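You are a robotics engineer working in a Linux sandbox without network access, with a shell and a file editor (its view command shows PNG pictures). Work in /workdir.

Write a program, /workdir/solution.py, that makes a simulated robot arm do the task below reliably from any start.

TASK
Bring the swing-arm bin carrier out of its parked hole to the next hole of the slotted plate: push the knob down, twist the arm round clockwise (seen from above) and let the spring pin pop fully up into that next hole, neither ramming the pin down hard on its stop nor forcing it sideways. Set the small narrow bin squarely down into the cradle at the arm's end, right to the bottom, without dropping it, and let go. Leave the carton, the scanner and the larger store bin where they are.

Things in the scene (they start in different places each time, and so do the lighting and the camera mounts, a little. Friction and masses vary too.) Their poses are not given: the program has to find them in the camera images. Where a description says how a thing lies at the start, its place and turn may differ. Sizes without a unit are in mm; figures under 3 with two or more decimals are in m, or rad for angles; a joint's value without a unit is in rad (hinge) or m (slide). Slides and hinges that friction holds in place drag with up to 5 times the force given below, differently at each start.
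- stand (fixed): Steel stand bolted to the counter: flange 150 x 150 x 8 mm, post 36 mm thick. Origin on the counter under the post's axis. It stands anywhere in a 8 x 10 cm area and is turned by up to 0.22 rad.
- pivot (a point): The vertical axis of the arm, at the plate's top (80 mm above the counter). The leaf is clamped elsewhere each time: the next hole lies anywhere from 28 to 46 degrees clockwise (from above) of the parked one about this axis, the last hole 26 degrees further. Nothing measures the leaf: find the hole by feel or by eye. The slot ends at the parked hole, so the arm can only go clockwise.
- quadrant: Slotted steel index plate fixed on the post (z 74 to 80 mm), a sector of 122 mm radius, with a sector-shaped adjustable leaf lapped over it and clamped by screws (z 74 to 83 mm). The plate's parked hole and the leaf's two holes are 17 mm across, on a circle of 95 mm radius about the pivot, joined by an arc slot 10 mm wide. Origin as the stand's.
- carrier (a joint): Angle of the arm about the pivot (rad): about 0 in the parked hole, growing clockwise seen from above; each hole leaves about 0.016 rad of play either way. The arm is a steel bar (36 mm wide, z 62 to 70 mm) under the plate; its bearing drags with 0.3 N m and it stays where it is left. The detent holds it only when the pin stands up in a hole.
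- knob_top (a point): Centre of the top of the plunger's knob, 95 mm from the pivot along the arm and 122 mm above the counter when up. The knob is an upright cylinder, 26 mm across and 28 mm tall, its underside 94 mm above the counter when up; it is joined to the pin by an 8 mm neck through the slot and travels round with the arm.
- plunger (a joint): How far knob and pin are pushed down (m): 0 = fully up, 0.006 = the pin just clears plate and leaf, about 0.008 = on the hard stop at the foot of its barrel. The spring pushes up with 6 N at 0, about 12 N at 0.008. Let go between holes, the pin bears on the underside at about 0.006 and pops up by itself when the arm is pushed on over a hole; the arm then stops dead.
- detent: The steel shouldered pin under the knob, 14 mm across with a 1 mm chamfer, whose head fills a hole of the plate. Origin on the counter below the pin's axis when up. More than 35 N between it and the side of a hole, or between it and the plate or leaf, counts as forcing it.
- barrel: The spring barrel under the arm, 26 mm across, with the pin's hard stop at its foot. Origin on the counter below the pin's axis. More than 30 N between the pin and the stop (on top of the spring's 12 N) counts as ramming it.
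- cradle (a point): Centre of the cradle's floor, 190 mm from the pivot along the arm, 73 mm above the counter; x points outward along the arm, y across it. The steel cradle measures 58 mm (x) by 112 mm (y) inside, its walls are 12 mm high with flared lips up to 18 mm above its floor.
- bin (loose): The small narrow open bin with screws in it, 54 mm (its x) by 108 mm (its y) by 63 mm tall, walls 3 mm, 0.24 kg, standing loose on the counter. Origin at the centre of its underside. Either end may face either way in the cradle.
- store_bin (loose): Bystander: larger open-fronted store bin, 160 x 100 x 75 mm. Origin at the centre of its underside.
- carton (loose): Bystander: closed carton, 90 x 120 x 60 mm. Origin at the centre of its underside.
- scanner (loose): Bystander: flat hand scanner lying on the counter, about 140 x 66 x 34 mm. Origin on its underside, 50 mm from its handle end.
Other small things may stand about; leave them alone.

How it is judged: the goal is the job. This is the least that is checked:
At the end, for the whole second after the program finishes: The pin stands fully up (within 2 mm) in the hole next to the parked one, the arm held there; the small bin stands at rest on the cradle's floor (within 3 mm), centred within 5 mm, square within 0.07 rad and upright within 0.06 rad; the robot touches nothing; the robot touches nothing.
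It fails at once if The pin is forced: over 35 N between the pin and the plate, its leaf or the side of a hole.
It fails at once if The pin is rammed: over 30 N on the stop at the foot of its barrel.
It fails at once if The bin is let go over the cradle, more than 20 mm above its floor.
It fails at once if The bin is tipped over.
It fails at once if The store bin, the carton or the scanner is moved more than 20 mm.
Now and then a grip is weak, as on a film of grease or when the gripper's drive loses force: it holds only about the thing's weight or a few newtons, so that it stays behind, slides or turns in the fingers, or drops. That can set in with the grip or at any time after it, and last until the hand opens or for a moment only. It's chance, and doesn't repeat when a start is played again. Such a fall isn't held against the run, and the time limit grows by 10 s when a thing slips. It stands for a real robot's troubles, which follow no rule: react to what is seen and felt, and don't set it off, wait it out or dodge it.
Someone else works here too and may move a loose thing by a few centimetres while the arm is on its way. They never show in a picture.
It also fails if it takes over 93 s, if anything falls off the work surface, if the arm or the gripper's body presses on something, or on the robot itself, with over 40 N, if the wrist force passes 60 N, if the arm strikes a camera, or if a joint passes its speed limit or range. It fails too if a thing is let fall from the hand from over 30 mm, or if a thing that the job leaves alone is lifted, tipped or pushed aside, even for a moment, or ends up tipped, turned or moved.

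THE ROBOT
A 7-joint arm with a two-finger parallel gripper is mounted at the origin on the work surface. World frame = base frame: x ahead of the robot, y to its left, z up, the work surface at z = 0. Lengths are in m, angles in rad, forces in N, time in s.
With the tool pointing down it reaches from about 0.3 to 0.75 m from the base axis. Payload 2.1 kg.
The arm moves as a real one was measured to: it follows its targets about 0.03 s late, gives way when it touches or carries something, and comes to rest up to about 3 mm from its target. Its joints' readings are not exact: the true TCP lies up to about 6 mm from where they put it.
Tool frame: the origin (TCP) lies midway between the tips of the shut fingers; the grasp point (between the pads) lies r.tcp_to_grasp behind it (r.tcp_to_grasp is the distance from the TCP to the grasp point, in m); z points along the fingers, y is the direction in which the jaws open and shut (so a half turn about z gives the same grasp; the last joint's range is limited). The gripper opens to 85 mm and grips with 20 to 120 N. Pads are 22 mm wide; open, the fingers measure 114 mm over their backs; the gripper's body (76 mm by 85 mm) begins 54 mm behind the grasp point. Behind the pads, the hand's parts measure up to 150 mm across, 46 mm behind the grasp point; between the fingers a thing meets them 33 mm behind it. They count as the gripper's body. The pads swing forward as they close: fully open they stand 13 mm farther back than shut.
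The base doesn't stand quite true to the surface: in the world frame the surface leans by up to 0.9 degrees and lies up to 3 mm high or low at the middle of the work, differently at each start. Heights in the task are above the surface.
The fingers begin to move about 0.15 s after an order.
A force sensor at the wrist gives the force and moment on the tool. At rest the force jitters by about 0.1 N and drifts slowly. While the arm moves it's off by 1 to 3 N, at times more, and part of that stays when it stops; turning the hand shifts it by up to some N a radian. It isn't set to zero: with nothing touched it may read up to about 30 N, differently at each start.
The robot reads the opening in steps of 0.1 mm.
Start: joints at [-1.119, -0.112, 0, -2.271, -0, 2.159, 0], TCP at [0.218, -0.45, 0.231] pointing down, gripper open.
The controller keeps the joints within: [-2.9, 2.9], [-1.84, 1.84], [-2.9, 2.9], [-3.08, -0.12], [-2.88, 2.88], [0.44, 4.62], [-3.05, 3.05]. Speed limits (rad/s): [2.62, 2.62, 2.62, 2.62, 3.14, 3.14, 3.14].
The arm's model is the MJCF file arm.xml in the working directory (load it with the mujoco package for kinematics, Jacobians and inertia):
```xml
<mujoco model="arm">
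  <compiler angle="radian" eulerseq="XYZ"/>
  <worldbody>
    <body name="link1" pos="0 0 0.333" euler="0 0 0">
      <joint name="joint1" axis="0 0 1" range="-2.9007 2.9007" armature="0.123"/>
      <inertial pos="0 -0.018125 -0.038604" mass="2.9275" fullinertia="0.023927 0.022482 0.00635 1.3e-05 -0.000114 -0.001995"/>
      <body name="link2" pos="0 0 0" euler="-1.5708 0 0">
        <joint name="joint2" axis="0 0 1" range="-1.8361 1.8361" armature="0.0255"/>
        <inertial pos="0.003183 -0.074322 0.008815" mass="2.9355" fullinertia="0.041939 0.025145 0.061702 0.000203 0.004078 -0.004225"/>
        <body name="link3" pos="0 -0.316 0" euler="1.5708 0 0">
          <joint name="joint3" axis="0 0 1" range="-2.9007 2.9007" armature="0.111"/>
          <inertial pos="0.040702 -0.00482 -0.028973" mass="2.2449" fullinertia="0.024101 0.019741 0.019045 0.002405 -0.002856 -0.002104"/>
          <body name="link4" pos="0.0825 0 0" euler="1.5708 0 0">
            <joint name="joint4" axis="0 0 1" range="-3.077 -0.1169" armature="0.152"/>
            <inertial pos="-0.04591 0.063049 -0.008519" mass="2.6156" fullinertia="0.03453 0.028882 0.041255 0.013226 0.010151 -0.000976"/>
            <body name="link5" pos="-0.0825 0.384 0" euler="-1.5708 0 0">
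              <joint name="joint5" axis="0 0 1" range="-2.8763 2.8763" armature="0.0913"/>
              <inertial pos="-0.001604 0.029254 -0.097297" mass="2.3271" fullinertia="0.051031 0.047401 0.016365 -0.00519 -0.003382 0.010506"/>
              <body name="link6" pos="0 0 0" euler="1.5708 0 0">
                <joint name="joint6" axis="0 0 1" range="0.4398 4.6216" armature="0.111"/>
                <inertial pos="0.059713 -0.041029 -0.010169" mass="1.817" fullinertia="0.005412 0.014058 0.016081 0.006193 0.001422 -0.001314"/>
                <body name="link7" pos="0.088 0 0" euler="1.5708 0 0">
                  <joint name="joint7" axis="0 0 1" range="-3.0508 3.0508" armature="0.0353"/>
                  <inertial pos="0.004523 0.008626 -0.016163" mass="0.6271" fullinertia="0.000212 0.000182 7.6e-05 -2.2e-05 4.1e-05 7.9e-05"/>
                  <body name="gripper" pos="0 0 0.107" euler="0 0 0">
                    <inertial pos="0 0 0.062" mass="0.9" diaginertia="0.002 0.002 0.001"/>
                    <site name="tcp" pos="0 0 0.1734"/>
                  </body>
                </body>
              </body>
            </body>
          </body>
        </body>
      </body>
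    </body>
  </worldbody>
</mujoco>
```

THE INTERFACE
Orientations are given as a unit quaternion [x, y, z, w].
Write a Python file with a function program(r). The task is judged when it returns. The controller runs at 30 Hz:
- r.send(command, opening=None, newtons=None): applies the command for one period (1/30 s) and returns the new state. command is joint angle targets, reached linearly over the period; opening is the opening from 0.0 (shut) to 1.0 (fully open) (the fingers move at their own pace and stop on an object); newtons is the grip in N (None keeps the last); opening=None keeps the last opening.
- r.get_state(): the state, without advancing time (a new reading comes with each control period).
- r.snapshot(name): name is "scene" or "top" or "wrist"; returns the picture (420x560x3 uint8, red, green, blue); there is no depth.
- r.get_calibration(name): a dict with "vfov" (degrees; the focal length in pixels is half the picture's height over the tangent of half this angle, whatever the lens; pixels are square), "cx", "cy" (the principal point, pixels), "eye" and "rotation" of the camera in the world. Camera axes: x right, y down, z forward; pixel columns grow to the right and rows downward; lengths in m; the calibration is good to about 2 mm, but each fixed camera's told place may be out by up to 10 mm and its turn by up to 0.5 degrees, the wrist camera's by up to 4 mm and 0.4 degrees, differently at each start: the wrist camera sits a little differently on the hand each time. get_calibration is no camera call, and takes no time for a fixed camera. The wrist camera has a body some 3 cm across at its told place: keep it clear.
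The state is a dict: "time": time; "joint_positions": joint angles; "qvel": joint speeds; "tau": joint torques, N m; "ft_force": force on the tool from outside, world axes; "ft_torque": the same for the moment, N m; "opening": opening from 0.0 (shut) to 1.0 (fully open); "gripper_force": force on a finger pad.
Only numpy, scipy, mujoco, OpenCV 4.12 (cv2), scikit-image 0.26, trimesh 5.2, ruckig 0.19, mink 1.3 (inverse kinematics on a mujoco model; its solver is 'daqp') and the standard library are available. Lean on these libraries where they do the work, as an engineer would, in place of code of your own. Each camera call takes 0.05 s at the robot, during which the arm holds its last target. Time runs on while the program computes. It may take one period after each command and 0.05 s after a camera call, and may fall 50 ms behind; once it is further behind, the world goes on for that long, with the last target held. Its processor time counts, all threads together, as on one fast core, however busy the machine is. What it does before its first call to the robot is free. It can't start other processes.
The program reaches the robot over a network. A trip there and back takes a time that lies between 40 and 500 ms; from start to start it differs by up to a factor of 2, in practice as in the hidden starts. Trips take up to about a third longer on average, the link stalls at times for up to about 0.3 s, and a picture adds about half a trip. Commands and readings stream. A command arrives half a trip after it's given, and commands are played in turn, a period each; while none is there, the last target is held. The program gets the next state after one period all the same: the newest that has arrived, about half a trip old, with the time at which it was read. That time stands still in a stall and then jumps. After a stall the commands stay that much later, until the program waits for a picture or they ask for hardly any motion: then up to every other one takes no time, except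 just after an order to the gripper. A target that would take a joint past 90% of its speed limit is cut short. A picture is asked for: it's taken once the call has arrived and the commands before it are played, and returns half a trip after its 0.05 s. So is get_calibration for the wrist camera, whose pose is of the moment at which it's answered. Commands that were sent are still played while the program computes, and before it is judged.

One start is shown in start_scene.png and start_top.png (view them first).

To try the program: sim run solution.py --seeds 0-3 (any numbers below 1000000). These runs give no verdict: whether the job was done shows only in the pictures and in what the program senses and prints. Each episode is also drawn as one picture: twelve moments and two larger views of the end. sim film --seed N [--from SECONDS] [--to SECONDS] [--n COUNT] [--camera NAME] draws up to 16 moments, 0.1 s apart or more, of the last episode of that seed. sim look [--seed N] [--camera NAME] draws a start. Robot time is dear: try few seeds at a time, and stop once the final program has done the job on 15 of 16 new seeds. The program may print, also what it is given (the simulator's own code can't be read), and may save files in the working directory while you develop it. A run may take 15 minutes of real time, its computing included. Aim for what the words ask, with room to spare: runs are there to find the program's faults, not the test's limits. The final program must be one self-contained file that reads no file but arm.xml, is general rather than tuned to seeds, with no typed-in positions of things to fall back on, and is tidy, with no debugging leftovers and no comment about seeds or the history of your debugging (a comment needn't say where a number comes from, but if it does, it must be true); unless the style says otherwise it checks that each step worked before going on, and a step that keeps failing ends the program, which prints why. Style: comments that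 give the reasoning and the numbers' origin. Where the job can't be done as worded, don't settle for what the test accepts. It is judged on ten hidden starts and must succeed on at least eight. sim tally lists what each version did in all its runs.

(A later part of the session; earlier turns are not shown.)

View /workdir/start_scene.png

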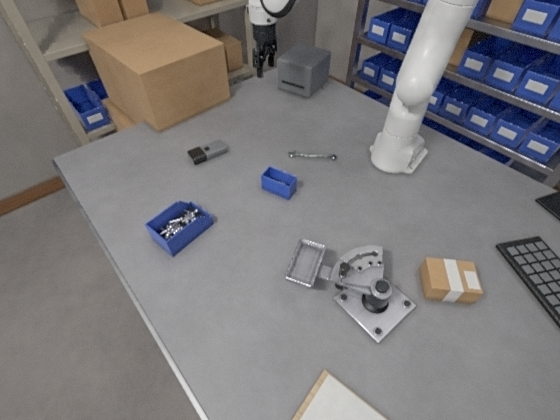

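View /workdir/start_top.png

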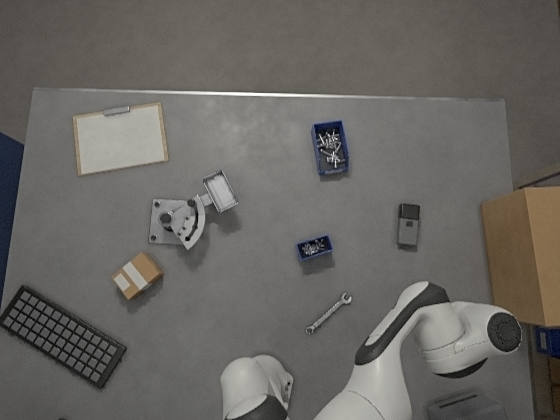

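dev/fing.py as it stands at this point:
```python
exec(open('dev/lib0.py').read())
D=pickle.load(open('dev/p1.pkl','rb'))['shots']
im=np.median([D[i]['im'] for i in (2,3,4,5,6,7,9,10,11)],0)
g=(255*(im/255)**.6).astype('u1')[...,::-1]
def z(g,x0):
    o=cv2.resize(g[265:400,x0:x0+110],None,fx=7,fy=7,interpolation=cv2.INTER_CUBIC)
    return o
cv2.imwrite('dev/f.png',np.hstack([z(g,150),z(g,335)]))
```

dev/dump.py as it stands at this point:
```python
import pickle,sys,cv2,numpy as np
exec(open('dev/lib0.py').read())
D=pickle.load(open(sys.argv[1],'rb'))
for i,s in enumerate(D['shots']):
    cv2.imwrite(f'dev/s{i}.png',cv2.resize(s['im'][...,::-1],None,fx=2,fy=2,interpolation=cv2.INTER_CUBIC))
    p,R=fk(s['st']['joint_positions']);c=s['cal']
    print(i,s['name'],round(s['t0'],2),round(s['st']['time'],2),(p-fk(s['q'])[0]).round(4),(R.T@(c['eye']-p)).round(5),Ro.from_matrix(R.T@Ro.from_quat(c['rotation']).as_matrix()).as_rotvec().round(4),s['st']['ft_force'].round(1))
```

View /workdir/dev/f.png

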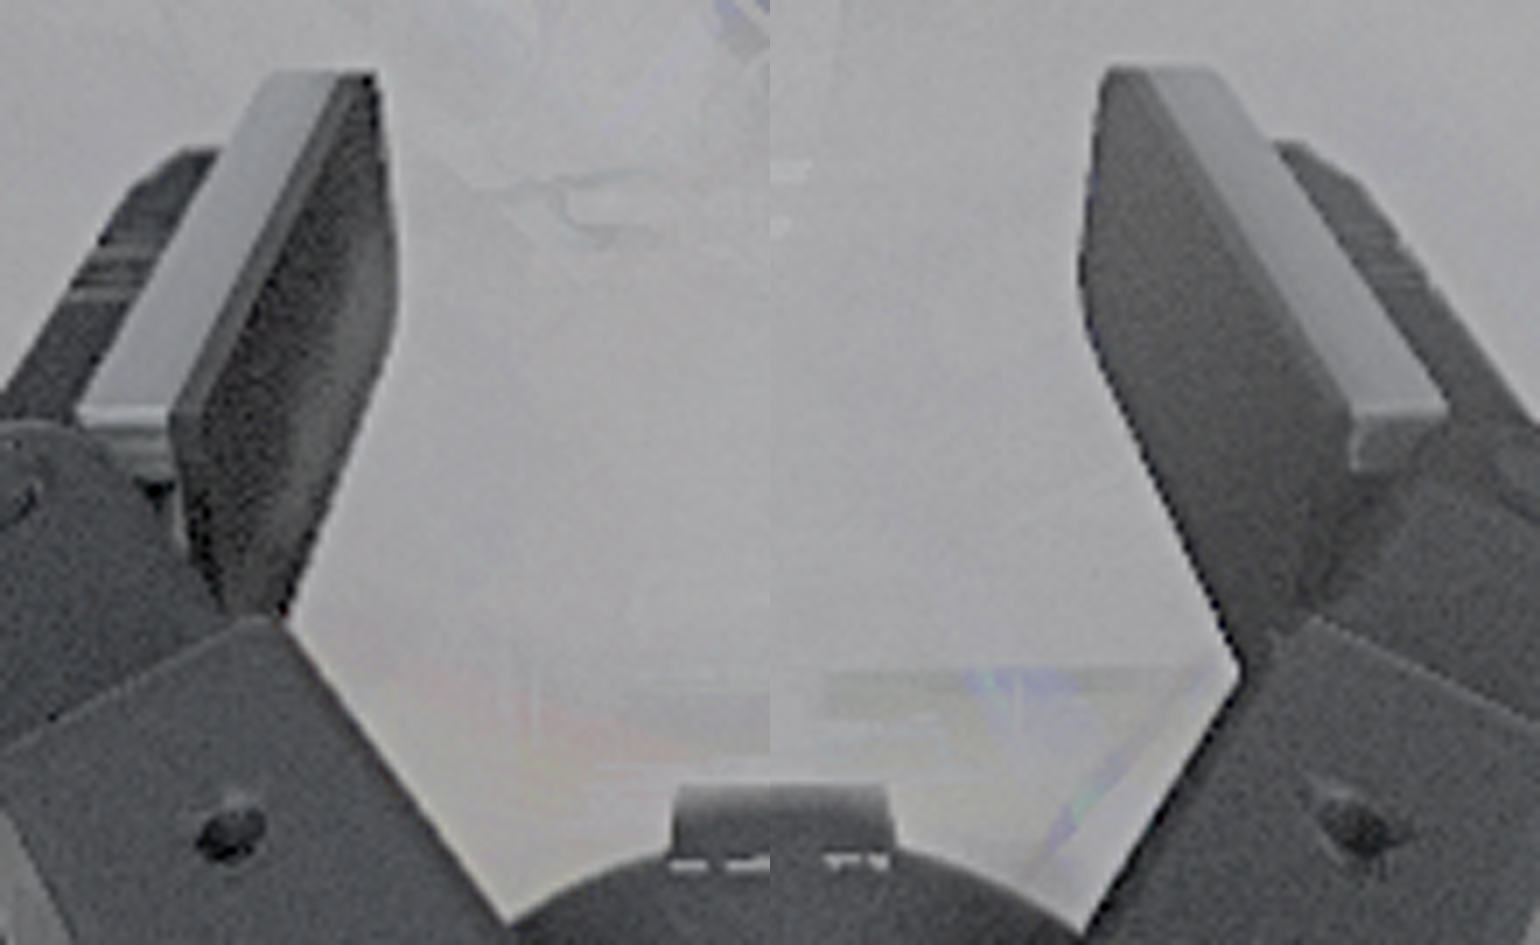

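```bash
cd /workdir && cat >> dev/fing.py <<'E'
c=D[2]['cal'];p,R=fk(D[2]['st']['joint_positions']);Rc=Ro.from_quat(c['rotation']).as_matrix()
f=210/np.tan(np.radians(c['vfov']/2))
for x in ([0]*6,[0.0018,-0.001,0.001,-0.0001,0.0019,-0.007]):
  e=R.T@(c['eye']+Rc@x[:3]-p);M=R.T@Rc@Ro.from_rotvec(x[3:]).as_matrix();print(e)
  def bp(U,V,ax,val):
    u=(150+(U+.5)/7-.5) if U<770 else 335+(U-770+.5)/7-.5;v=265+(V+.5)/7-.5
    d=M@[(u-c['cx'])/f,(v-c['cy'])/f,1];return ((e+d*(val-e[ax])/d[ax])*1e3).round(1)
  for n,L,Rr in [('a',(377,72),(1104,66)),('b',(402,320),(1077,315)),('e',(195,412),(1330,410)),('far',(290,610),(1213,610)),('t',(385,150),(1095,150)),('t2',(396,260),(1083,260))]:
    print(n,bp(*L,1,.0425),bp(*Rr,1,-.0425))
  for n,L,Rr in [('a',(377,72),(1104,66)),('c',(270,72),(1213,66)),('d',(78,412),(1447,410))]:
    print(n,bp(*L,0,-.011),bp(*Rr,0,-.011))
  print('palm',bp(677,786,0,-.0),bp(886,786,0,-.0))
E
python dev/fing.py
```

```text
[-0.08533878  0.00660363 -0.14267185]
a [-13.2  42.5 -23.4] [ -5.  -42.5  -9. ]
b [  5.7  42.5 -23.2] [ 15.7 -42.5  -9.6]
e [-15.4  42.5 -57.8] [ -7.4 -42.5 -48.1]
far [  5.2  42.5 -49. ] [ 15.6 -42.5 -38.3]
t [ -7.4  42.5 -23.3] [  1.8 -42.5  -9.2]
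t2 [  1.   42.5 -23.3] [ 11.  -42.5  -9.5]
a [-11.   43.6 -19.7] [-11.  -38.9 -18.9]
c [-11.   50.6 -19.7] [-11.  -46.1 -18.9]
d [-11.   50.7 -52.5] [-11.  -46.3 -52.4]
palm [  0.   19.  -65.2] [  0.  -15.6 -65.3]
[-0.08595719  0.00480269 -0.14140135]
a [ -9.   42.5 -14.5] [ -9.7 -42.5 -14. ]
b [ 11.6  42.5 -13.9] [  9.7 -42.5 -14.9]
e [-11.2  42.5 -51.2] [-12.  -42.5 -51.2]
far [ 11.   42.5 -41.4] [  9.6 -42.5 -42.2]
t [ -2.7  42.5 -14.3] [ -3.3 -42.5 -14.3]
t2 [  6.4  42.5 -14. ] [  5.3 -42.5 -14.7]
a [-11.   41.5 -17.9] [-11.  -41.7 -16.1]
c [-11.   48.5 -18. ] [-11. -49. -16.]
d [-11.   48.6 -51. ] [-11.  -49.3 -49.9]
palm [  0.   16.7 -63.5] [  0.  -18.2 -63.3]
```

```bash
cd /workdir && mkdir -p dev/first && cat dev/lib0.py > dev/probe2.py && cat >> dev/probe2.py <<'E'
def program(r):
    a=A(r);s=a.shot('top');a.shot();print(r.get_state()['time'], s['cal']['cx'])
    a.save('dev/first/%.4f.pkl'%s['cal']['cx'])
E
sim run dev/probe2.py --seeds 0-15 | grep -v peaks | grep -v printed | paste - - 
```

```bash
cd /workdir && cat > dev/vis.py <<'E'
import cv2
import mujoco
import numpy as np
from scipy import fft
from scipy.spatial.transform import Rotation

cv2.setNumThreads(1)
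MM = 1e-3
DEG = np.pi / 180
UP = np.array([0.0, 0.0, 1.0])

def turn(angle):
    c, s = np.cos(angle), np.sin(angle)
    return np.array([[c, -s, 0], [s, c, 0], [0, 0, 1.0]])

def wrap(angle, period=2 * np.pi):
    return (angle + period / 2) % period - period / 2

def line(a, b, sign=0, step=4.0):
    a, b = np.array(a, float), np.array(b, float)
    length = np.linalg.norm(b - a)
    n = max(2, round(length / step))
    points = a + np.outer((np.arange(n) + 0.5) / n, b - a)
    return np.c_[points * MM, np.tile((b - a) / length, (n, 1)), np.full(n, sign)]

def arc(centre, radius, z, start=0, stop=360, sign=0, step=4.0):
    n = max(3, round((stop - start) * DEG * radius / step))
    a = (start + (stop - start) * (np.arange(n) + 0.5) / n) * DEG
    x, y = centre[0] + radius * np.cos(a), centre[1] + radius * np.sin(a)
    return np.c_[x * MM, y * MM, np.full(n, z * MM), -np.sin(a), np.cos(a), np.zeros(n), np.full(n, sign)]

def polar(radius, degrees, z=0):
    return radius * np.cos(degrees * DEG), radius * np.sin(degrees * DEG), z

def rectangle(half_x, half_y, z, sign=0, step=4.0):
    c = [(half_x, -half_y, z), (half_x, half_y, z), (-half_x, half_y, z), (-half_x, -half_y, z)]
    return np.vstack([line(c[i], c[(i + 1) % 4], sign, step) for i in range(4)])

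def moved(edges, rotation, shift=0.0):
    return np.c_[edges[:, :3] @ rotation.T + shift, edges[:, 3:6] @ rotation.T, edges[:, 6]]

FLANGE = np.vstack([line(polar(105, 105, 7.5), polar(105, 195, 7.5)), line(polar(105, 195, 7.5), polar(105, 285, 7.5))[:24],
                    line(polar(105, 15, 7.5), polar(105, 105, 7.5))[12:]]
                   + [arc(polar(79.2, a), 6.8, 15, sign=-1, step=3) for a in (105, 195)])
PLATE = np.vstack([arc((0, 0), 15.3, 89.5, sign=-1, step=2.5), arc((0, 0), 25.5, 80, 20, 270),
                   line(polar(30, 11, 80), polar(120, 11, 80)), arc((0, 0), 121.6, 80, -4, 10)])
LEAF = np.vstack([arc((0, 0), 121.6, 83, -37, 22, sign=1),
                  line(polar(76, -37, 83), polar(120, -37, 83), sign=1, step=3),
                  line(polar(102, 23, 83), polar(120, 23, 83), step=3),
                  arc((0, 0), 100, 83, -21, -5, sign=-1), arc((0, 0), 100, 83, 5, 18, sign=-1),
                  arc((0, 0), 90, 83, -21, -5, sign=1), arc((0, 0), 90, 83, 5, 18, sign=1),
                  arc((95, 0), 8.5, 83, -48, 48, -1, 1.5), arc((95, 0), 8.5, 83, 132, 228, -1, 1.5),
                  arc(polar(95, -26), 8.5, 83, 104, 382, -1, 2)]
                 + [arc(polar(66.5, a), 4.3, 87, sign=-1, step=2) for a in (17, -11, -31)])
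KNOB = arc((95, 0), 13, 120.5, sign=-1, step=2)
CRADLE = np.vstack([moved(rectangle(35.5, 62.5, 90.5), np.eye(3), [0.19, 0, 0]),
                    line((128, 18, 70), (146, 18, 70)), line((128, -18, 70), (146, -18, 70))])
FINGERS = np.vstack([e for s in (1, -1) for e in (
    line((-7, 42.5 * s, -14), (7, 42.5 * s, -14), s, 1), line((10.6, 42.5 * s, -18), (10.6, 42.5 * s, -38), s, 1),
    line((-9.3, 48 * s, -14.2), (-9.3, 43 * s, -14.2), s, 0.7))])

class View:
    def __init__(self, image, calibration, eye, rotation):
        self.image, self.eye, self.rotation = image, eye, rotation
        self.focal = image.shape[0] / 2 / np.tan(calibration["vfov"] * DEG / 2)
        self.centre = np.array([calibration["cx"], calibration["cy"]])
        rgb = image.astype(np.float32)
        self.grey = cv2.GaussianBlur(np.log(rgb.mean(2) + 10), (0, 0), 0.7)
        rgb = cv2.GaussianBlur(rgb, (0, 0), 0.7)
        self.blue = (rgb[..., 2] - rgb[..., :2].max(2)) / (rgb[..., 2] + 15)

    def project(self, points):
        p = (points - self.eye) @ self.rotation
        return self.focal * p[..., :2] / p[..., 2:] + self.centre

    def trace(self, edges):
        pixels = self.project(edges[:, :3])
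        along = self.project(edges[:, :3] + 1e-4 * edges[:, 3:6]) - pixels
        along /= np.linalg.norm(along, axis=1, keepdims=True)
        return pixels, np.c_[along[:, 1], -along[:, 0]]

    def blue_shapes(self):
        mask = cv2.morphologyEx((self.blue > 0.15).astype(np.uint8), cv2.MORPH_CLOSE, np.ones((3, 3)))
        outlines, _ = cv2.findContours(mask, cv2.RETR_EXTERNAL, cv2.CHAIN_APPROX_SIMPLE)
        return cv2.drawContours(mask, outlines, -1, 1, cv2.FILLED).astype(np.float32)

def sample(channel, pixels):
    return cv2.remap(channel, pixels.astype(np.float32), None, cv2.INTER_LINEAR, borderMode=cv2.BORDER_REPLICATE)

def search(view, channel, layers, centre, cell, cells, yaws, reach=np.inf, signed=False, lift=0.0):
    offsets = [(np.arange(n) - n // 2) * cell for n in cells]
    dx, dy = np.meshgrid(*offsets, indexing="ij")
    spectra = []
    for edges in layers:
        plane = np.dstack([dx + centre[0], dy + centre[1], np.full(dx.shape, edges[:, 2].mean() + lift)])
        gx, gy = np.gradient(sample(channel, view.project(plane)))
        g = gx + 1j * gy
        size = np.abs(g) + 1e-9
        field = (g / size) ** (1 if signed else 2) * size / (size + (0.2 if signed else 0.03))
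        field = cv2.GaussianBlur(field.real, (0, 0), 0.8) + 1j * cv2.GaussianBlur(field.imag, (0, 0), 0.8)
        spectra.append(fft.fft2(field.astype(np.complex64)))
    outside = np.hypot(dx, dy) > reach
    best = (-np.inf,)
    for yaw in yaws:
        product = 0
        for edges, spectrum in zip(layers, spectra):
            e = moved(edges, turn(yaw))
            template = np.zeros(cells, np.complex64)
            i, j = np.round(e[:, :2] / cell).astype(int).T
            np.add.at(template, (i, j), (1j * e[:, 3] - e[:, 4]) ** (1 if signed else 2))
            product = product + spectrum * fft.fft2(template).conj()
        score = fft.ifft2(product).real / sum(map(len, layers))
        score[outside] = -np.inf
        k = np.unravel_index(score.argmax(), cells)
        best = max(best, (score[k], centre[0] + dx[k], centre[1] + dy[k], yaw))
    return best

def contrast(view, channel, edges, reach):
    pixels, normals = view.trace(edges)
    steps = np.arange(-reach - 0.5, reach + 0.6, 0.5)
    profile = sample(channel, pixels[:, None] + steps[:, None] * normals[:, None])
    rise = profile[:, 2:] - profile[:, :-2]
    sign = edges[:, 6:]
    return pixels, normals, steps[1:-1], np.where(sign == 0, np.abs(rise), np.maximum(rise * sign, 0))

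def support(view, channel, edges):
    rise = contrast(view, channel, edges, 0.5)[3].max(1)
    return np.mean(rise / (rise + 0.03))

def fit(view, channel, model, start, prior, spread, reaches=(6, 4, 3, 2, 2, 1.5)):
    x, spread = np.array(start, float), np.array(spread, float)
    for reach in reaches:
        pixels, normals, steps, rise = contrast(view, channel, model(x), reach)
        rows = np.arange(len(rise))
        k = np.argmax(rise[:, 1:-1] * np.exp(-0.5 * (steps[1:-1] / reach) ** 2), axis=1) + 1
        before, peak, after = rise[rows, k - 1], rise[rows, k], rise[rows, k + 1]
        gap = steps[k] + 0.5 * np.clip(0.5 * (after - before) / np.maximum(2 * peak - before - after, 1e-6), -1, 1)
        jacobian = np.stack([np.sum((view.project(model(x + 1e-3 * d)[:, :3]) - pixels) * normals, axis=1) * 1e3
                             for d in np.diag(spread)], axis=1)
        step = np.zeros(len(x))
        for _ in range(4):
            weight = peak ** 2 / (peak ** 2 + 0.03 ** 2) / (1 + ((gap - jacobian @ step) / (reach / 3)) ** 2)
            step = np.linalg.solve(jacobian.T * weight @ jacobian + np.eye(len(x)),
                                   jacobian.T * weight @ gap + (prior - x) / spread)
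        x += step * spread
    return x, support(view, channel, model(x))

def stand_frame(x):
    return Rotation.from_rotvec([x[4], x[5], 0]).as_matrix() @ turn(x[3]), x[:3]

def stand_edges(x):
    return moved(np.vstack([FLANGE, PLATE, moved(LEAF, turn(-x[6])), moved(np.vstack([KNOB, CRADLE]), turn(-x[7]))]), *stand_frame(x))

STAND_LAYERS = [FLANGE, np.vstack([PLATE, CRADLE, arc((0, 0), 121.6, 83, -65, -4), arc((0, 0), 100, 83, -55, -8), arc((0, 0), 90, 83, -55, -8)]), KNOB]
BIN_LAYERS = [rectangle(54, 27, z) for z in (0, 63)]
STORE_LAYERS = [rectangle(80, 50, z) for z in (0, 75)]
E
cat > dev/t1.py <<'E'
exec(open('dev/lib0.py').read());exec(open('dev/vis.py').read())
import glob,time,os
def draw(view,E,im,col=(0,0,255),k=2):
    for u in view.project(E[:,:3]):cv2.circle(im,tuple(((u+.5)*k-.5).round().astype(int)),1,col,-1)
ims=[]
for fn in sorted(glob.glob('dev/first/*'),key=os.path.getmtime):
    S=pickle.load(open(fn,'rb'))['shots'];s=S[0];c=s['cal']
    v=View(s['im'],c,c['eye'],Ro.from_quat(c['rotation']).as_matrix())
    t=time.time();b=search(v,v.grey,STAND_LAYERS,(.55,0),.004,(200,320),np.arange(0,360,3)*DEG);t1=time.time()-t
    b2=search(v,v.grey,STAND_LAYERS,(.55,0),.004,(200,320),b[3]+np.arange(20,340,3)*DEG)
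    m_=v.blue_shapes();st=search(v,m_,STORE_LAYERS,(.55,0),.004,(240,320),np.arange(0,180,4)*DEG,signed=True,reach=.5)
    E=moved(np.vstack(STORE_LAYERS),turn(st[3]),[st[1],st[2],0])
    cv2.fillConvexPoly(m_,cv2.convexHull(v.project(E[:,:3]).round().astype('i4')),0)
    bn=search(v,m_,BIN_LAYERS,(.55,0),.004,(240,320),np.arange(0,180,5)*DEG,signed=True,reach=.5)
    B=moved(np.vstack(BIN_LAYERS),turn(bn[3]),[bn[1],bn[2],0])
    gap=np.linalg.norm(E[:,None,:2]-B[None,:,:2],axis=2).min();gp=np.linalg.norm(B[:,:2]-b[1:3],axis=1).min()
    w=S[1];p,R=fk(w['st']['joint_positions']);c=w['cal'];vw=View(w['im'],c,R.T@(c['eye']-p),R.T@Ro.from_quat(c['rotation']).as_matrix())
    mod=lambda x:moved(FINGERS,Ro.from_rotvec(x[3:]).as_matrix(),x[:3])
    x,sc=fit(vw,vw.grey,mod,np.zeros(6),np.zeros(6),[.003]*3+[.002,.002,.005],(10,8,6,4,3,2,2))
    print(np.round(b,3),round(b2[0],3),np.round(st,2),np.round(bn,2),'gap %.3f piv %.3f t %.2f'%(gap,gp,t1),(x*1e3).round(1),round(sc,2))
    im=cv2.resize(s['im'][...,::-1],None,fx=2,fy=2)
    draw(v,moved(np.vstack(STAND_LAYERS),turn(b[3]),[b[1],b[2],0])[::2],im);draw(v,E[::2],im);draw(v,B[::2],im,(0,255,0))
    iw=cv2.resize(w['im'][...,::-1],None,fx=2,fy=2);draw(vw,mod(x)[::2],iw)
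    ims.append(np.vstack([im[200:560,250:850],iw[510:720,280:880]]))
cv2.imwrite('dev/m.png',np.vstack([np.hstack(ims[k:k+4]) for k in range(0,16,4)]))
E
python dev/t1.py
```

View /workdir/dev/m.png

```text
seed 0: ran (2.16 s)	    0.7667 283.56016105157465
seed 1: ran (2.23 s)	    0.8333 283.56016105157465
seed 2: ran (1.92 s)	    0.575 283.56016105157465
seed 3: ran (2.0 s)	    0.625 283.56016105157465
seed 4: ran (2.11 s)	    0.725 283.56016105157465
seed 5: ran (1.96 s)	    0.6083 283.56016105157465
seed 6: ran (2.13 s)	    0.7333 283.56016105157465
seed 7: ran (1.82 s)	    0.4667 283.56016105157465
seed 8: ran (2.2 s)	    0.8 283.56016105157465
seed 9: ran (2.12 s)	    0.725 283.56016105157465
seed 10: ran (2.23 s)	    0.8083 283.56016105157465
seed 11: ran (1.98 s)	    0.6167 283.56016105157465
seed 12: ran (1.82 s)	    0.4667 283.56016105157465
seed 13: ran (1.95 s)	    0.5833 283.56016105157465
seed 14: ran (1.97 s)	    0.6083 283.56016105157465
seed 15: ran (2.12 s)	    0.7333 283.56016105157465
16 run
```

```text
[0.468 0.538 0.268 5.027] 0.235 [ 0.14  0.75 -0.24  3.07] [ 0.13  0.55 -0.35  0.79] gap 0.076 piv 0.565 t 0.17 [-1.7  3.3 -2.9  0.2  0.3 -0.1] 0.91
Traceback (most recent call last):
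  File "/workdir/dev/t1.py", line 25, in <module>
    cv2.imwrite('dev/m.png',np.vstack([np.hstack(ims[k:k+4]) for k in range(0,16,4)]))
                                       ~~~~~~~~~^^^^^^^^^^^^
ValueError: need at least one array to concatenate
```

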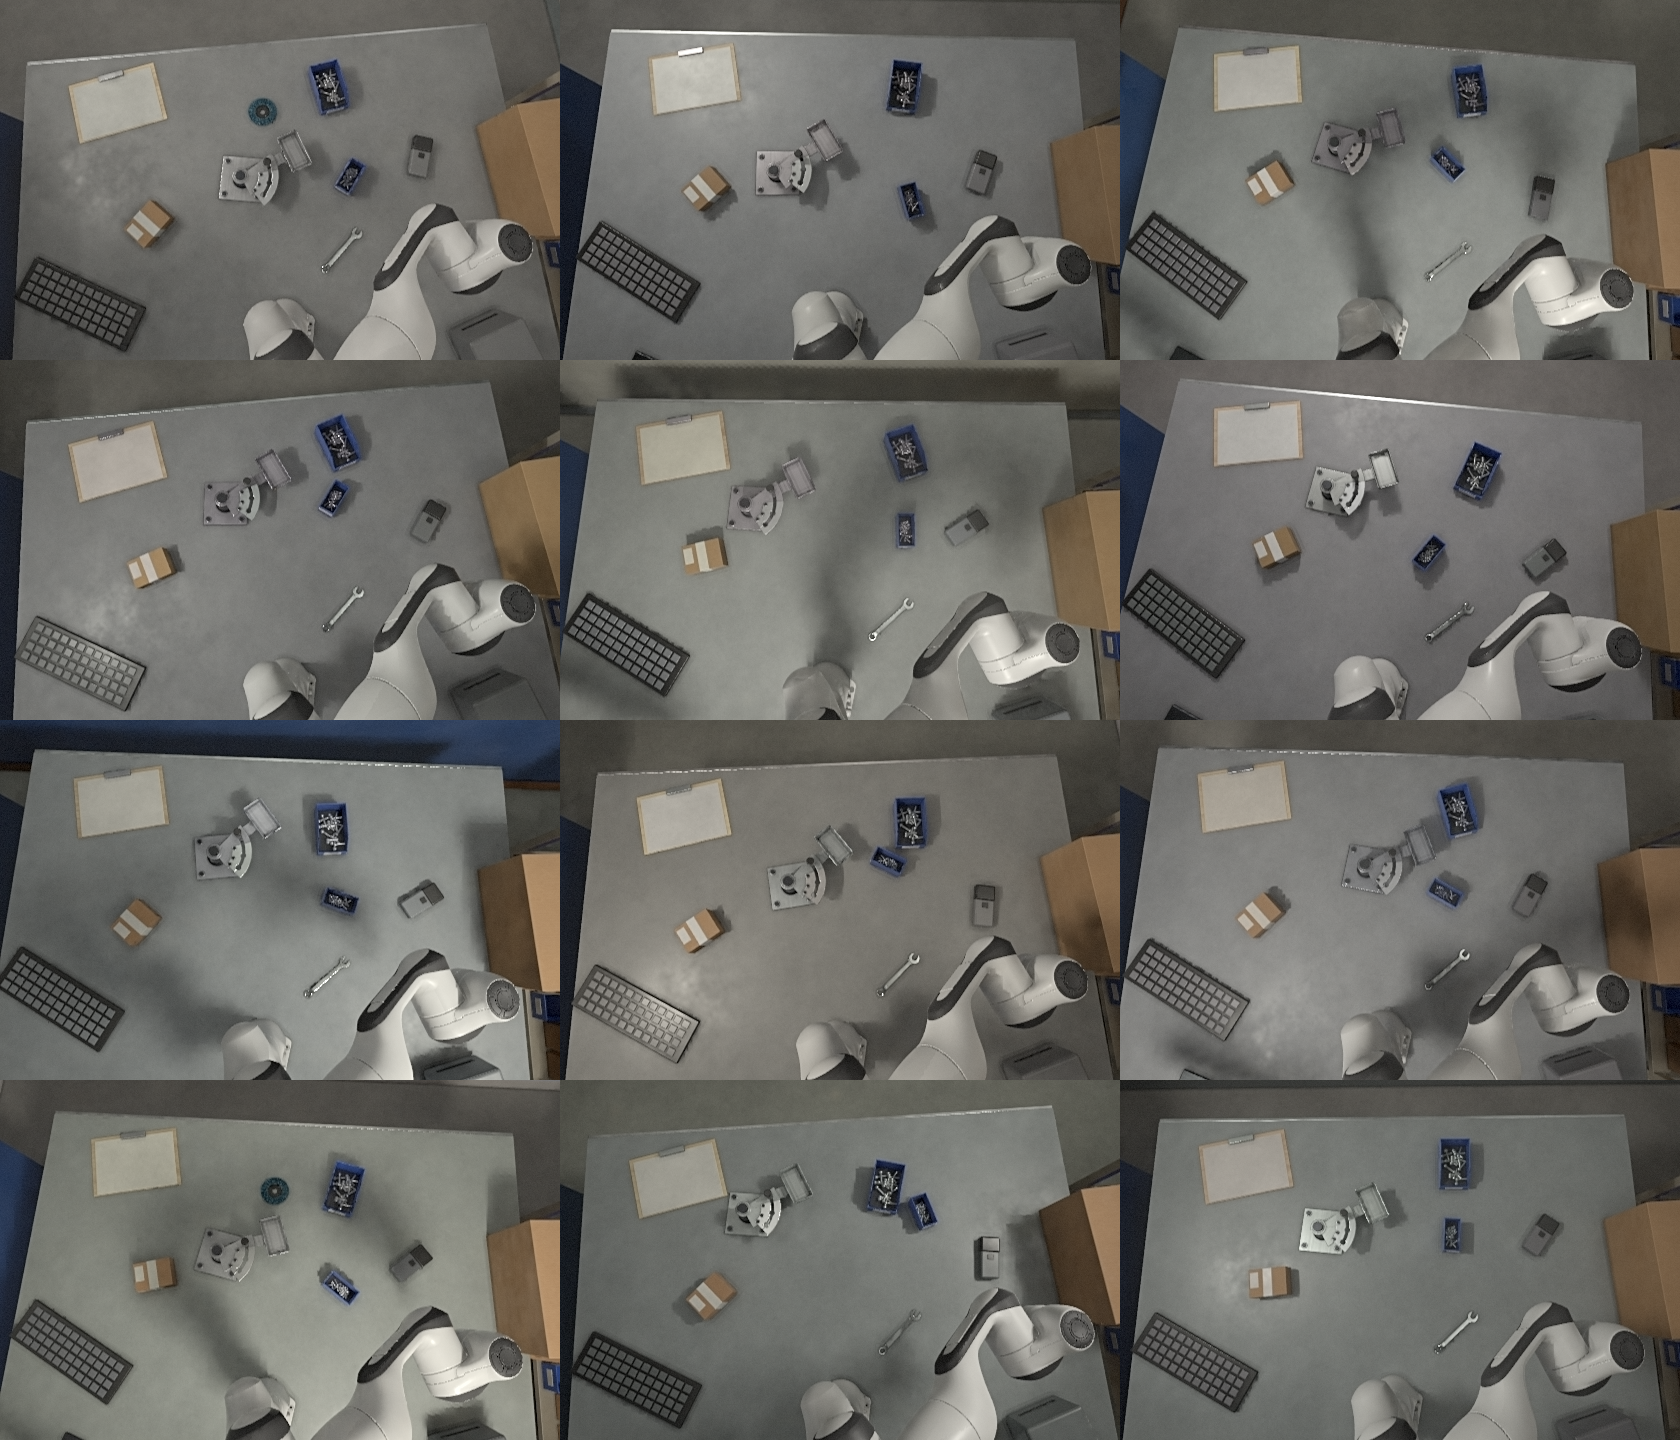

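```bash
cd /workdir && rm dev/first/*; sed -i "s/%s\['cal'\]\['cx'\])/%(s['cal']['eye'][0]*100))/" dev/probe2.py && tail -2 dev/probe2.py && sim run dev/probe2.py --seeds 0-15 | tail -1; ls dev/first | wc -l; python dev/t1.py
```

View /workdir/dev/m.png

```text
    a=A(r);s=a.shot('top');a.shot();print(r.get_state()['time'], s['cal']['cx'])
    a.save('dev/first/%.4f.pkl'%(s['cal']['eye'][0]*100))
16 run
16
[0.475 0.446 0.196 5.288] 0.252 [ 0.22  0.79 -0.24  3.  ] [ 0.34  0.37 -0.25  0.26] gap 0.276 piv 0.410 t 0.19 [-1.4 -0.4 -2.2 -0.2  0.1 -1.1] 0.92
[0.487 0.478 0.1   5.027] 0.212 [ 0.16  0.77 -0.22  0.14] [ 0.37  0.45 -0.26  2.44] gap 0.191 piv 0.311 t 0.18 [ 2.  -0.9 -0.4  0.5  0.1  2.9] 0.89
[0.445 0.638 0.212 4.974] 0.224 [ 0.17  0.74 -0.26  0.07] [ 0.28  0.62 -0.12  0.35] gap 0.082 piv 0.286 t 0.19 [ 1.  -1.6 -1.9 -0.6  0.1 -3.4] 0.93
[0.459 0.566 0.144 5.393] 0.253 [ 0.19  0.77 -0.22  0.07] [ 0.35  0.53 -0.3   2.01] gap 0.132 piv 0.391 t 0.18 [ 0.5  2.5 -1.5 -0.5  0.1 -2.9] 0.92
[0.448 0.59  0.148 5.131] 0.217 [ 0.18  0.75 -0.26  0.28] [ 0.38  0.57 -0.23  2.53] gap 0.028 piv 0.327 t 0.17 [-3.5 -1.3  1.4  0.3  0.1  3.9] 0.93
[0.435 0.546 0.196 5.027] 0.205 [ 0.14  0.54 -0.21  2.44] [ 0.18  0.85 -0.24  1.83] gap 0.183 piv 0.471 t 0.17 [-1.7 -0.3  2.5 -0.4  0.1 -3.3] 0.9
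[0.488 0.59  0.228 5.131] 0.251 [ 0.34  0.71 -0.26  2.79] [ 0.44  0.41 -0.12  2.53] gap 0.187 piv 0.365 t 0.18 [-1.2  0.8 -1.8 -0.3  0.1 -1.9] 0.96
[0.433 0.562 0.264 5.184] 0.221 [ 0.11  0.75 -0.25  0.35] [ 0.12  0.49 -0.26  3.05] gap 0.109 piv 0.505 t 0.18 [-1.  -1.4 -3.6 -0.3  0.2 -3.5] 0.94
[0.485 0.594 0.168 5.341] 0.25 [ 0.16  0.7  -0.22  0.07] [ 0.32  0.45 -0.25  1.31] gap 0.127 piv 0.389 t 0.19 [-0.2  1.2 -1.9  0.5  0.2  3.4] 0.96
[0.501 0.522 0.14  5.341] 0.233 [ 0.16  0.72 -0.28  3.07] [ 0.32  0.59 -0.19  1.05] gap 0.036 piv 0.281 t 0.18 [-0.9 -1.9 -1.4  0.2  0.   0.3] 0.92
[0.434 0.45  0.18  5.027] 0.235 [ 0.27  0.69 -0.23  2.86] [ 0.29  0.35 -0.23  0.96] gap 0.204 piv 0.360 t 0.18 [ 1.9 -1.4  0.2  0.5  0.1  3. ] 0.96
[0.437 0.534 0.072 5.079] 0.193 [ 0.18  0.73 -0.24  0.28] [ 0.37  0.45 -0.2   1.13] gap 0.156 piv 0.225 t 0.17 [ 1.3  2.3  0.8 -0.4  0.1 -2.7] 0.94
[0.474 0.63  0.28  5.079] 0.246 [ 0.24  0.71 -0.21  2.86] [ 0.28  0.59 -0.31  0.26] gap 0.033 piv 0.552 t 0.18 [-2.6  0.1 -3.   0.   0.2 -0.3] 0.92
[0.525 0.554 0.244 5.131] 0.261 [ 0.17  0.81 -0.22  3.07] [ 0.24  0.54 -0.2   3.05] gap 0.134 piv 0.413 t 0.17 [-0.9 -2.3 -2.3  0.4  0.1  1.8] 0.93
[0.481 0.522 0.264 5.393] 0.24 [ 0.11  0.65 -0.31  0.07] [ 0.19  0.84 -0.2   1.92] gap 0.098 piv 0.500 t 0.17 [ 0.7 -1.2 -1.2  0.1  0.1 -0.5] 0.92
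[0.468 0.538 0.268 5.027] 0.235 [ 0.14  0.75 -0.24  3.07] [ 0.13  0.55 -0.35  0.79] gap 0.076 piv 0.565 t 0.17 [-1.7  3.3 -2.9  0.2  0.3 -0.1] 0.91
```

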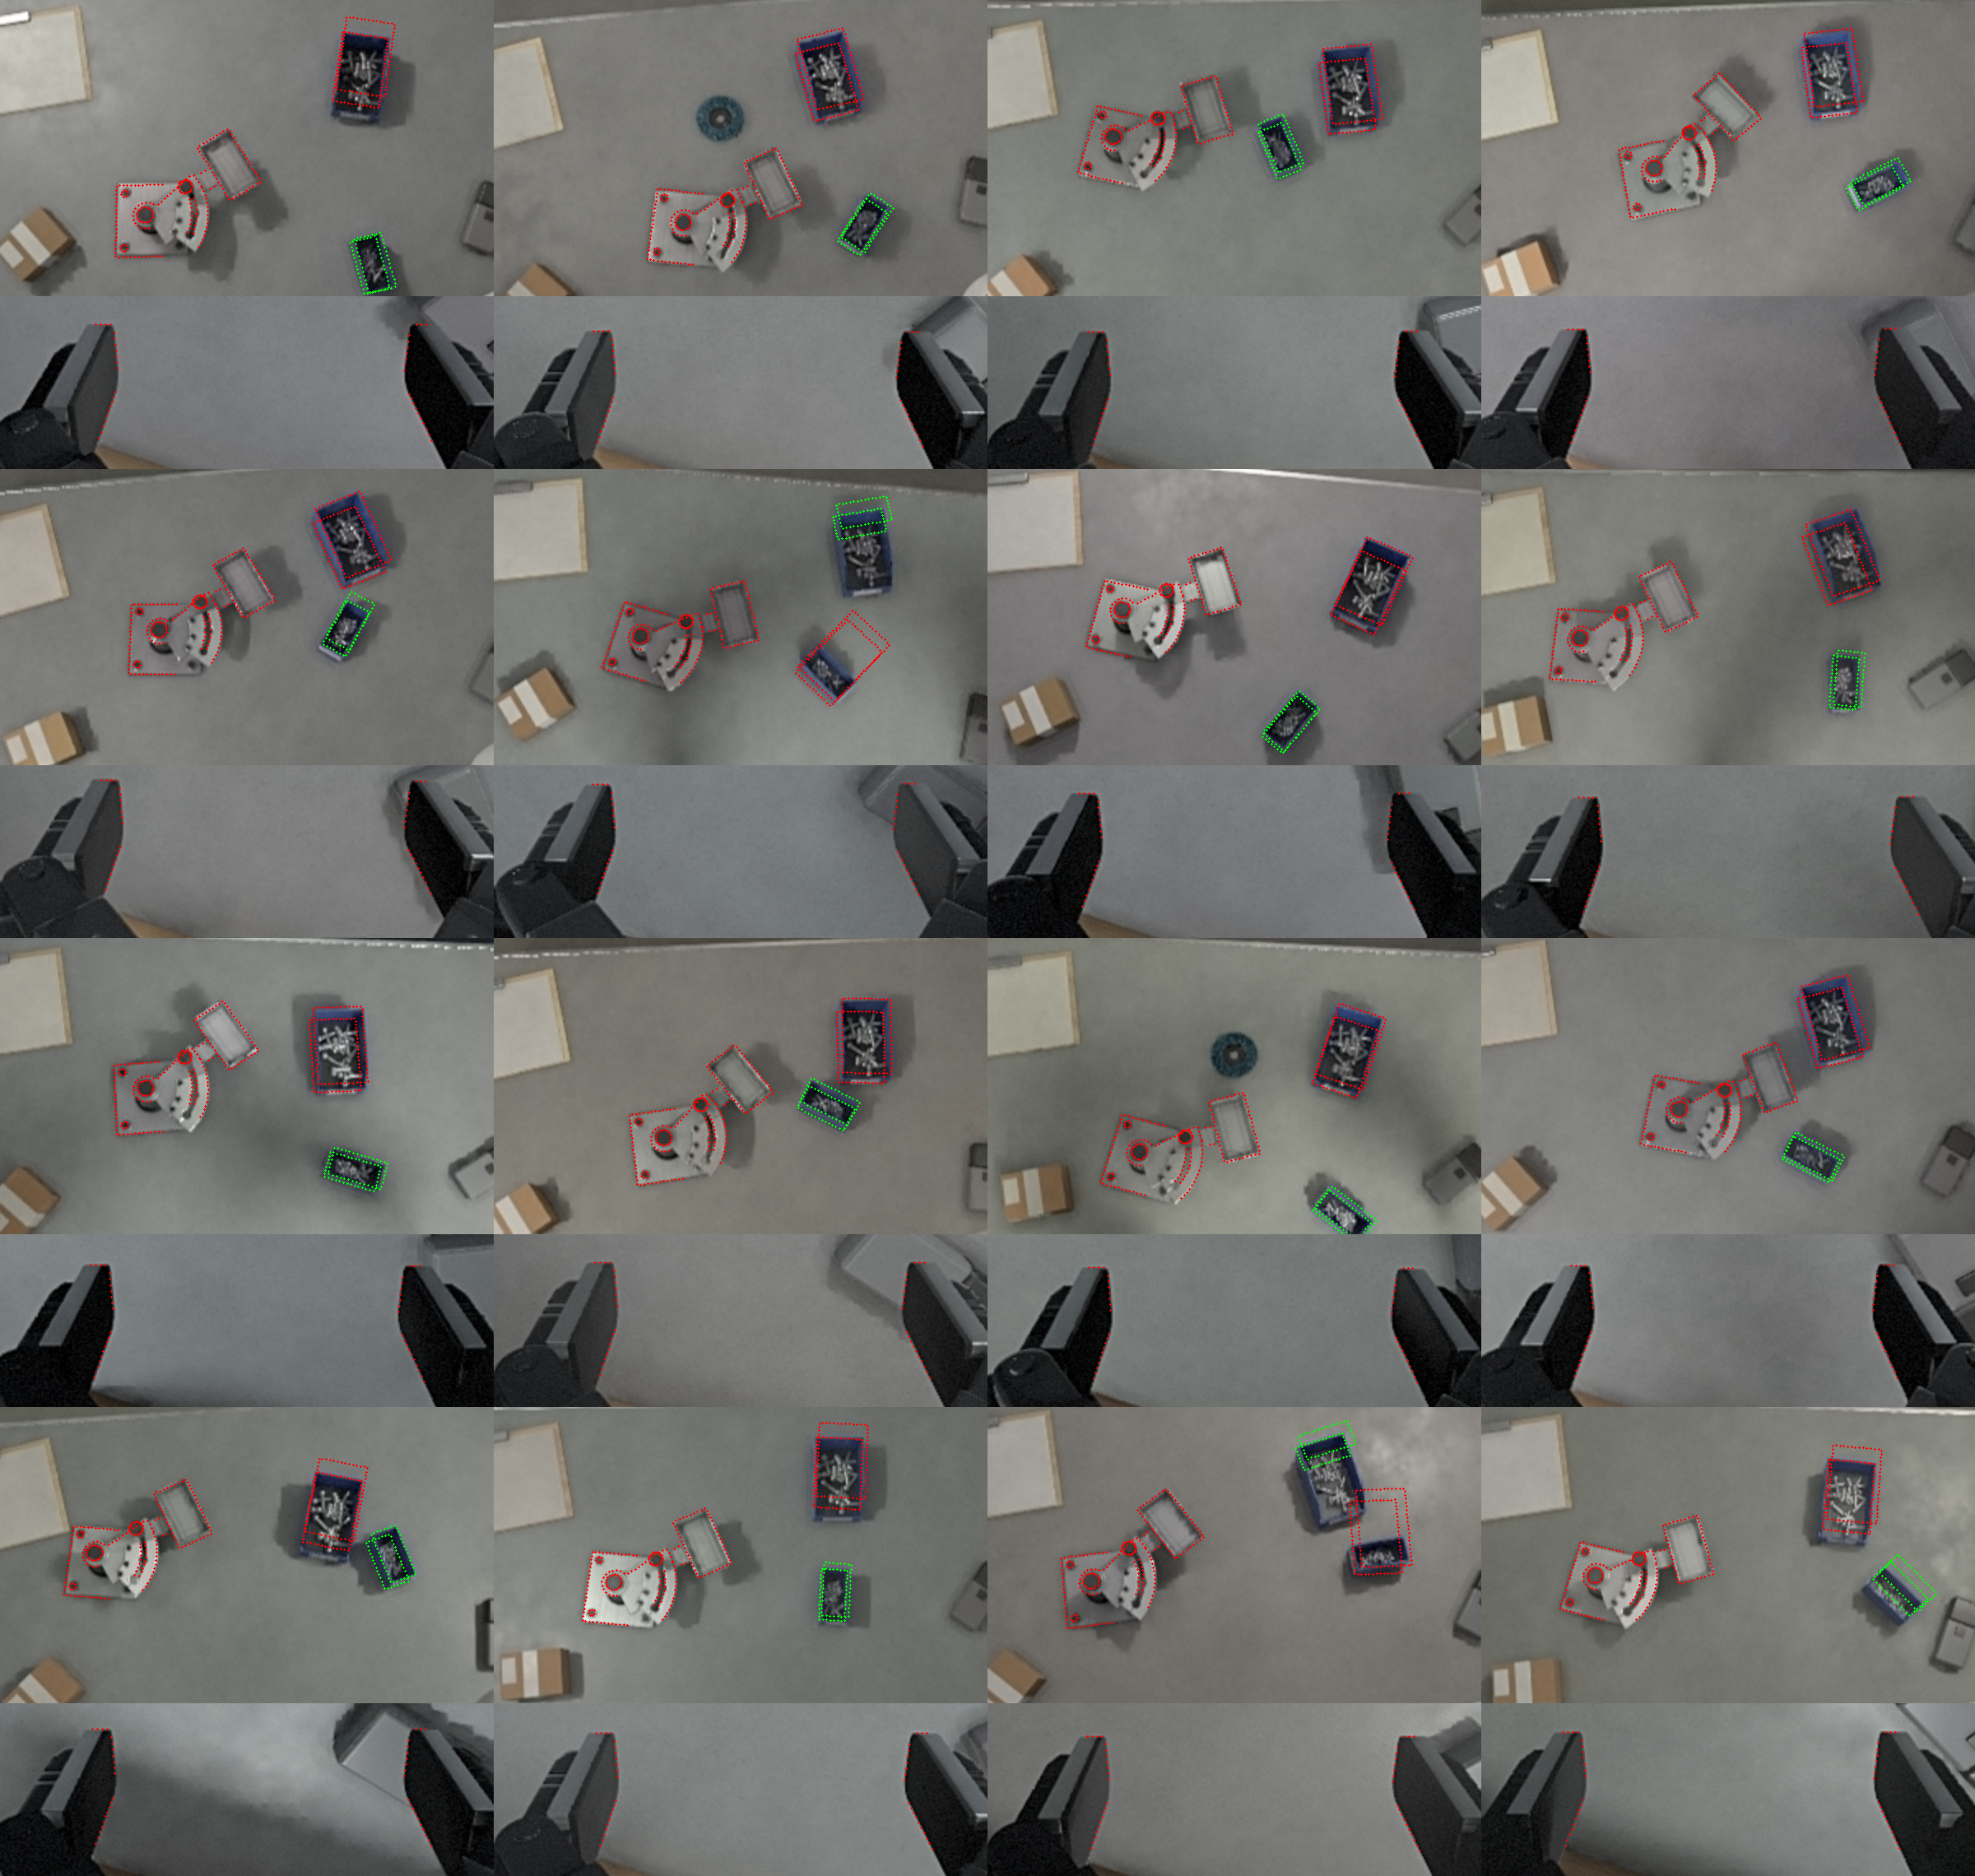

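```bash
cd /workdir && cat > dev/t2.py <<'E'
exec(open('dev/lib0.py').read());exec(open('dev/vis.py').read())
import glob,time,os
ims=[]
for fn in sorted(glob.glob('dev/first/*'),key=os.path.getmtime):
    S=pickle.load(open(fn,'rb'))['shots'];s=S[0];c=s['cal']
    v=View(s['im'],c,c['eye'],Ro.from_quat(c['rotation']).as_matrix())
    rgb=cv2.GaussianBlur(s['im'].astype('f4'),(0,0),.7);rgb/=np.median(rgb[100:300,100:400],(0,1))/110
    b=(rgb[...,2]-rgb[...,:2].mean(2))/(rgb[...,2]+15)
    o=np.dstack([np.clip(b*500,0,255)]*3).astype('u1');o[b>.1,0]=255
    ims.append(cv2.resize(o[100:290,270:430],None,fx=2,fy=2,interpolation=0))
cv2.imwrite('dev/m.png',np.vstack([np.hstack(ims[k:k+6]) for k in (0,6,10)]))
E
python dev/t2.py
```

View /workdir/dev/m.png

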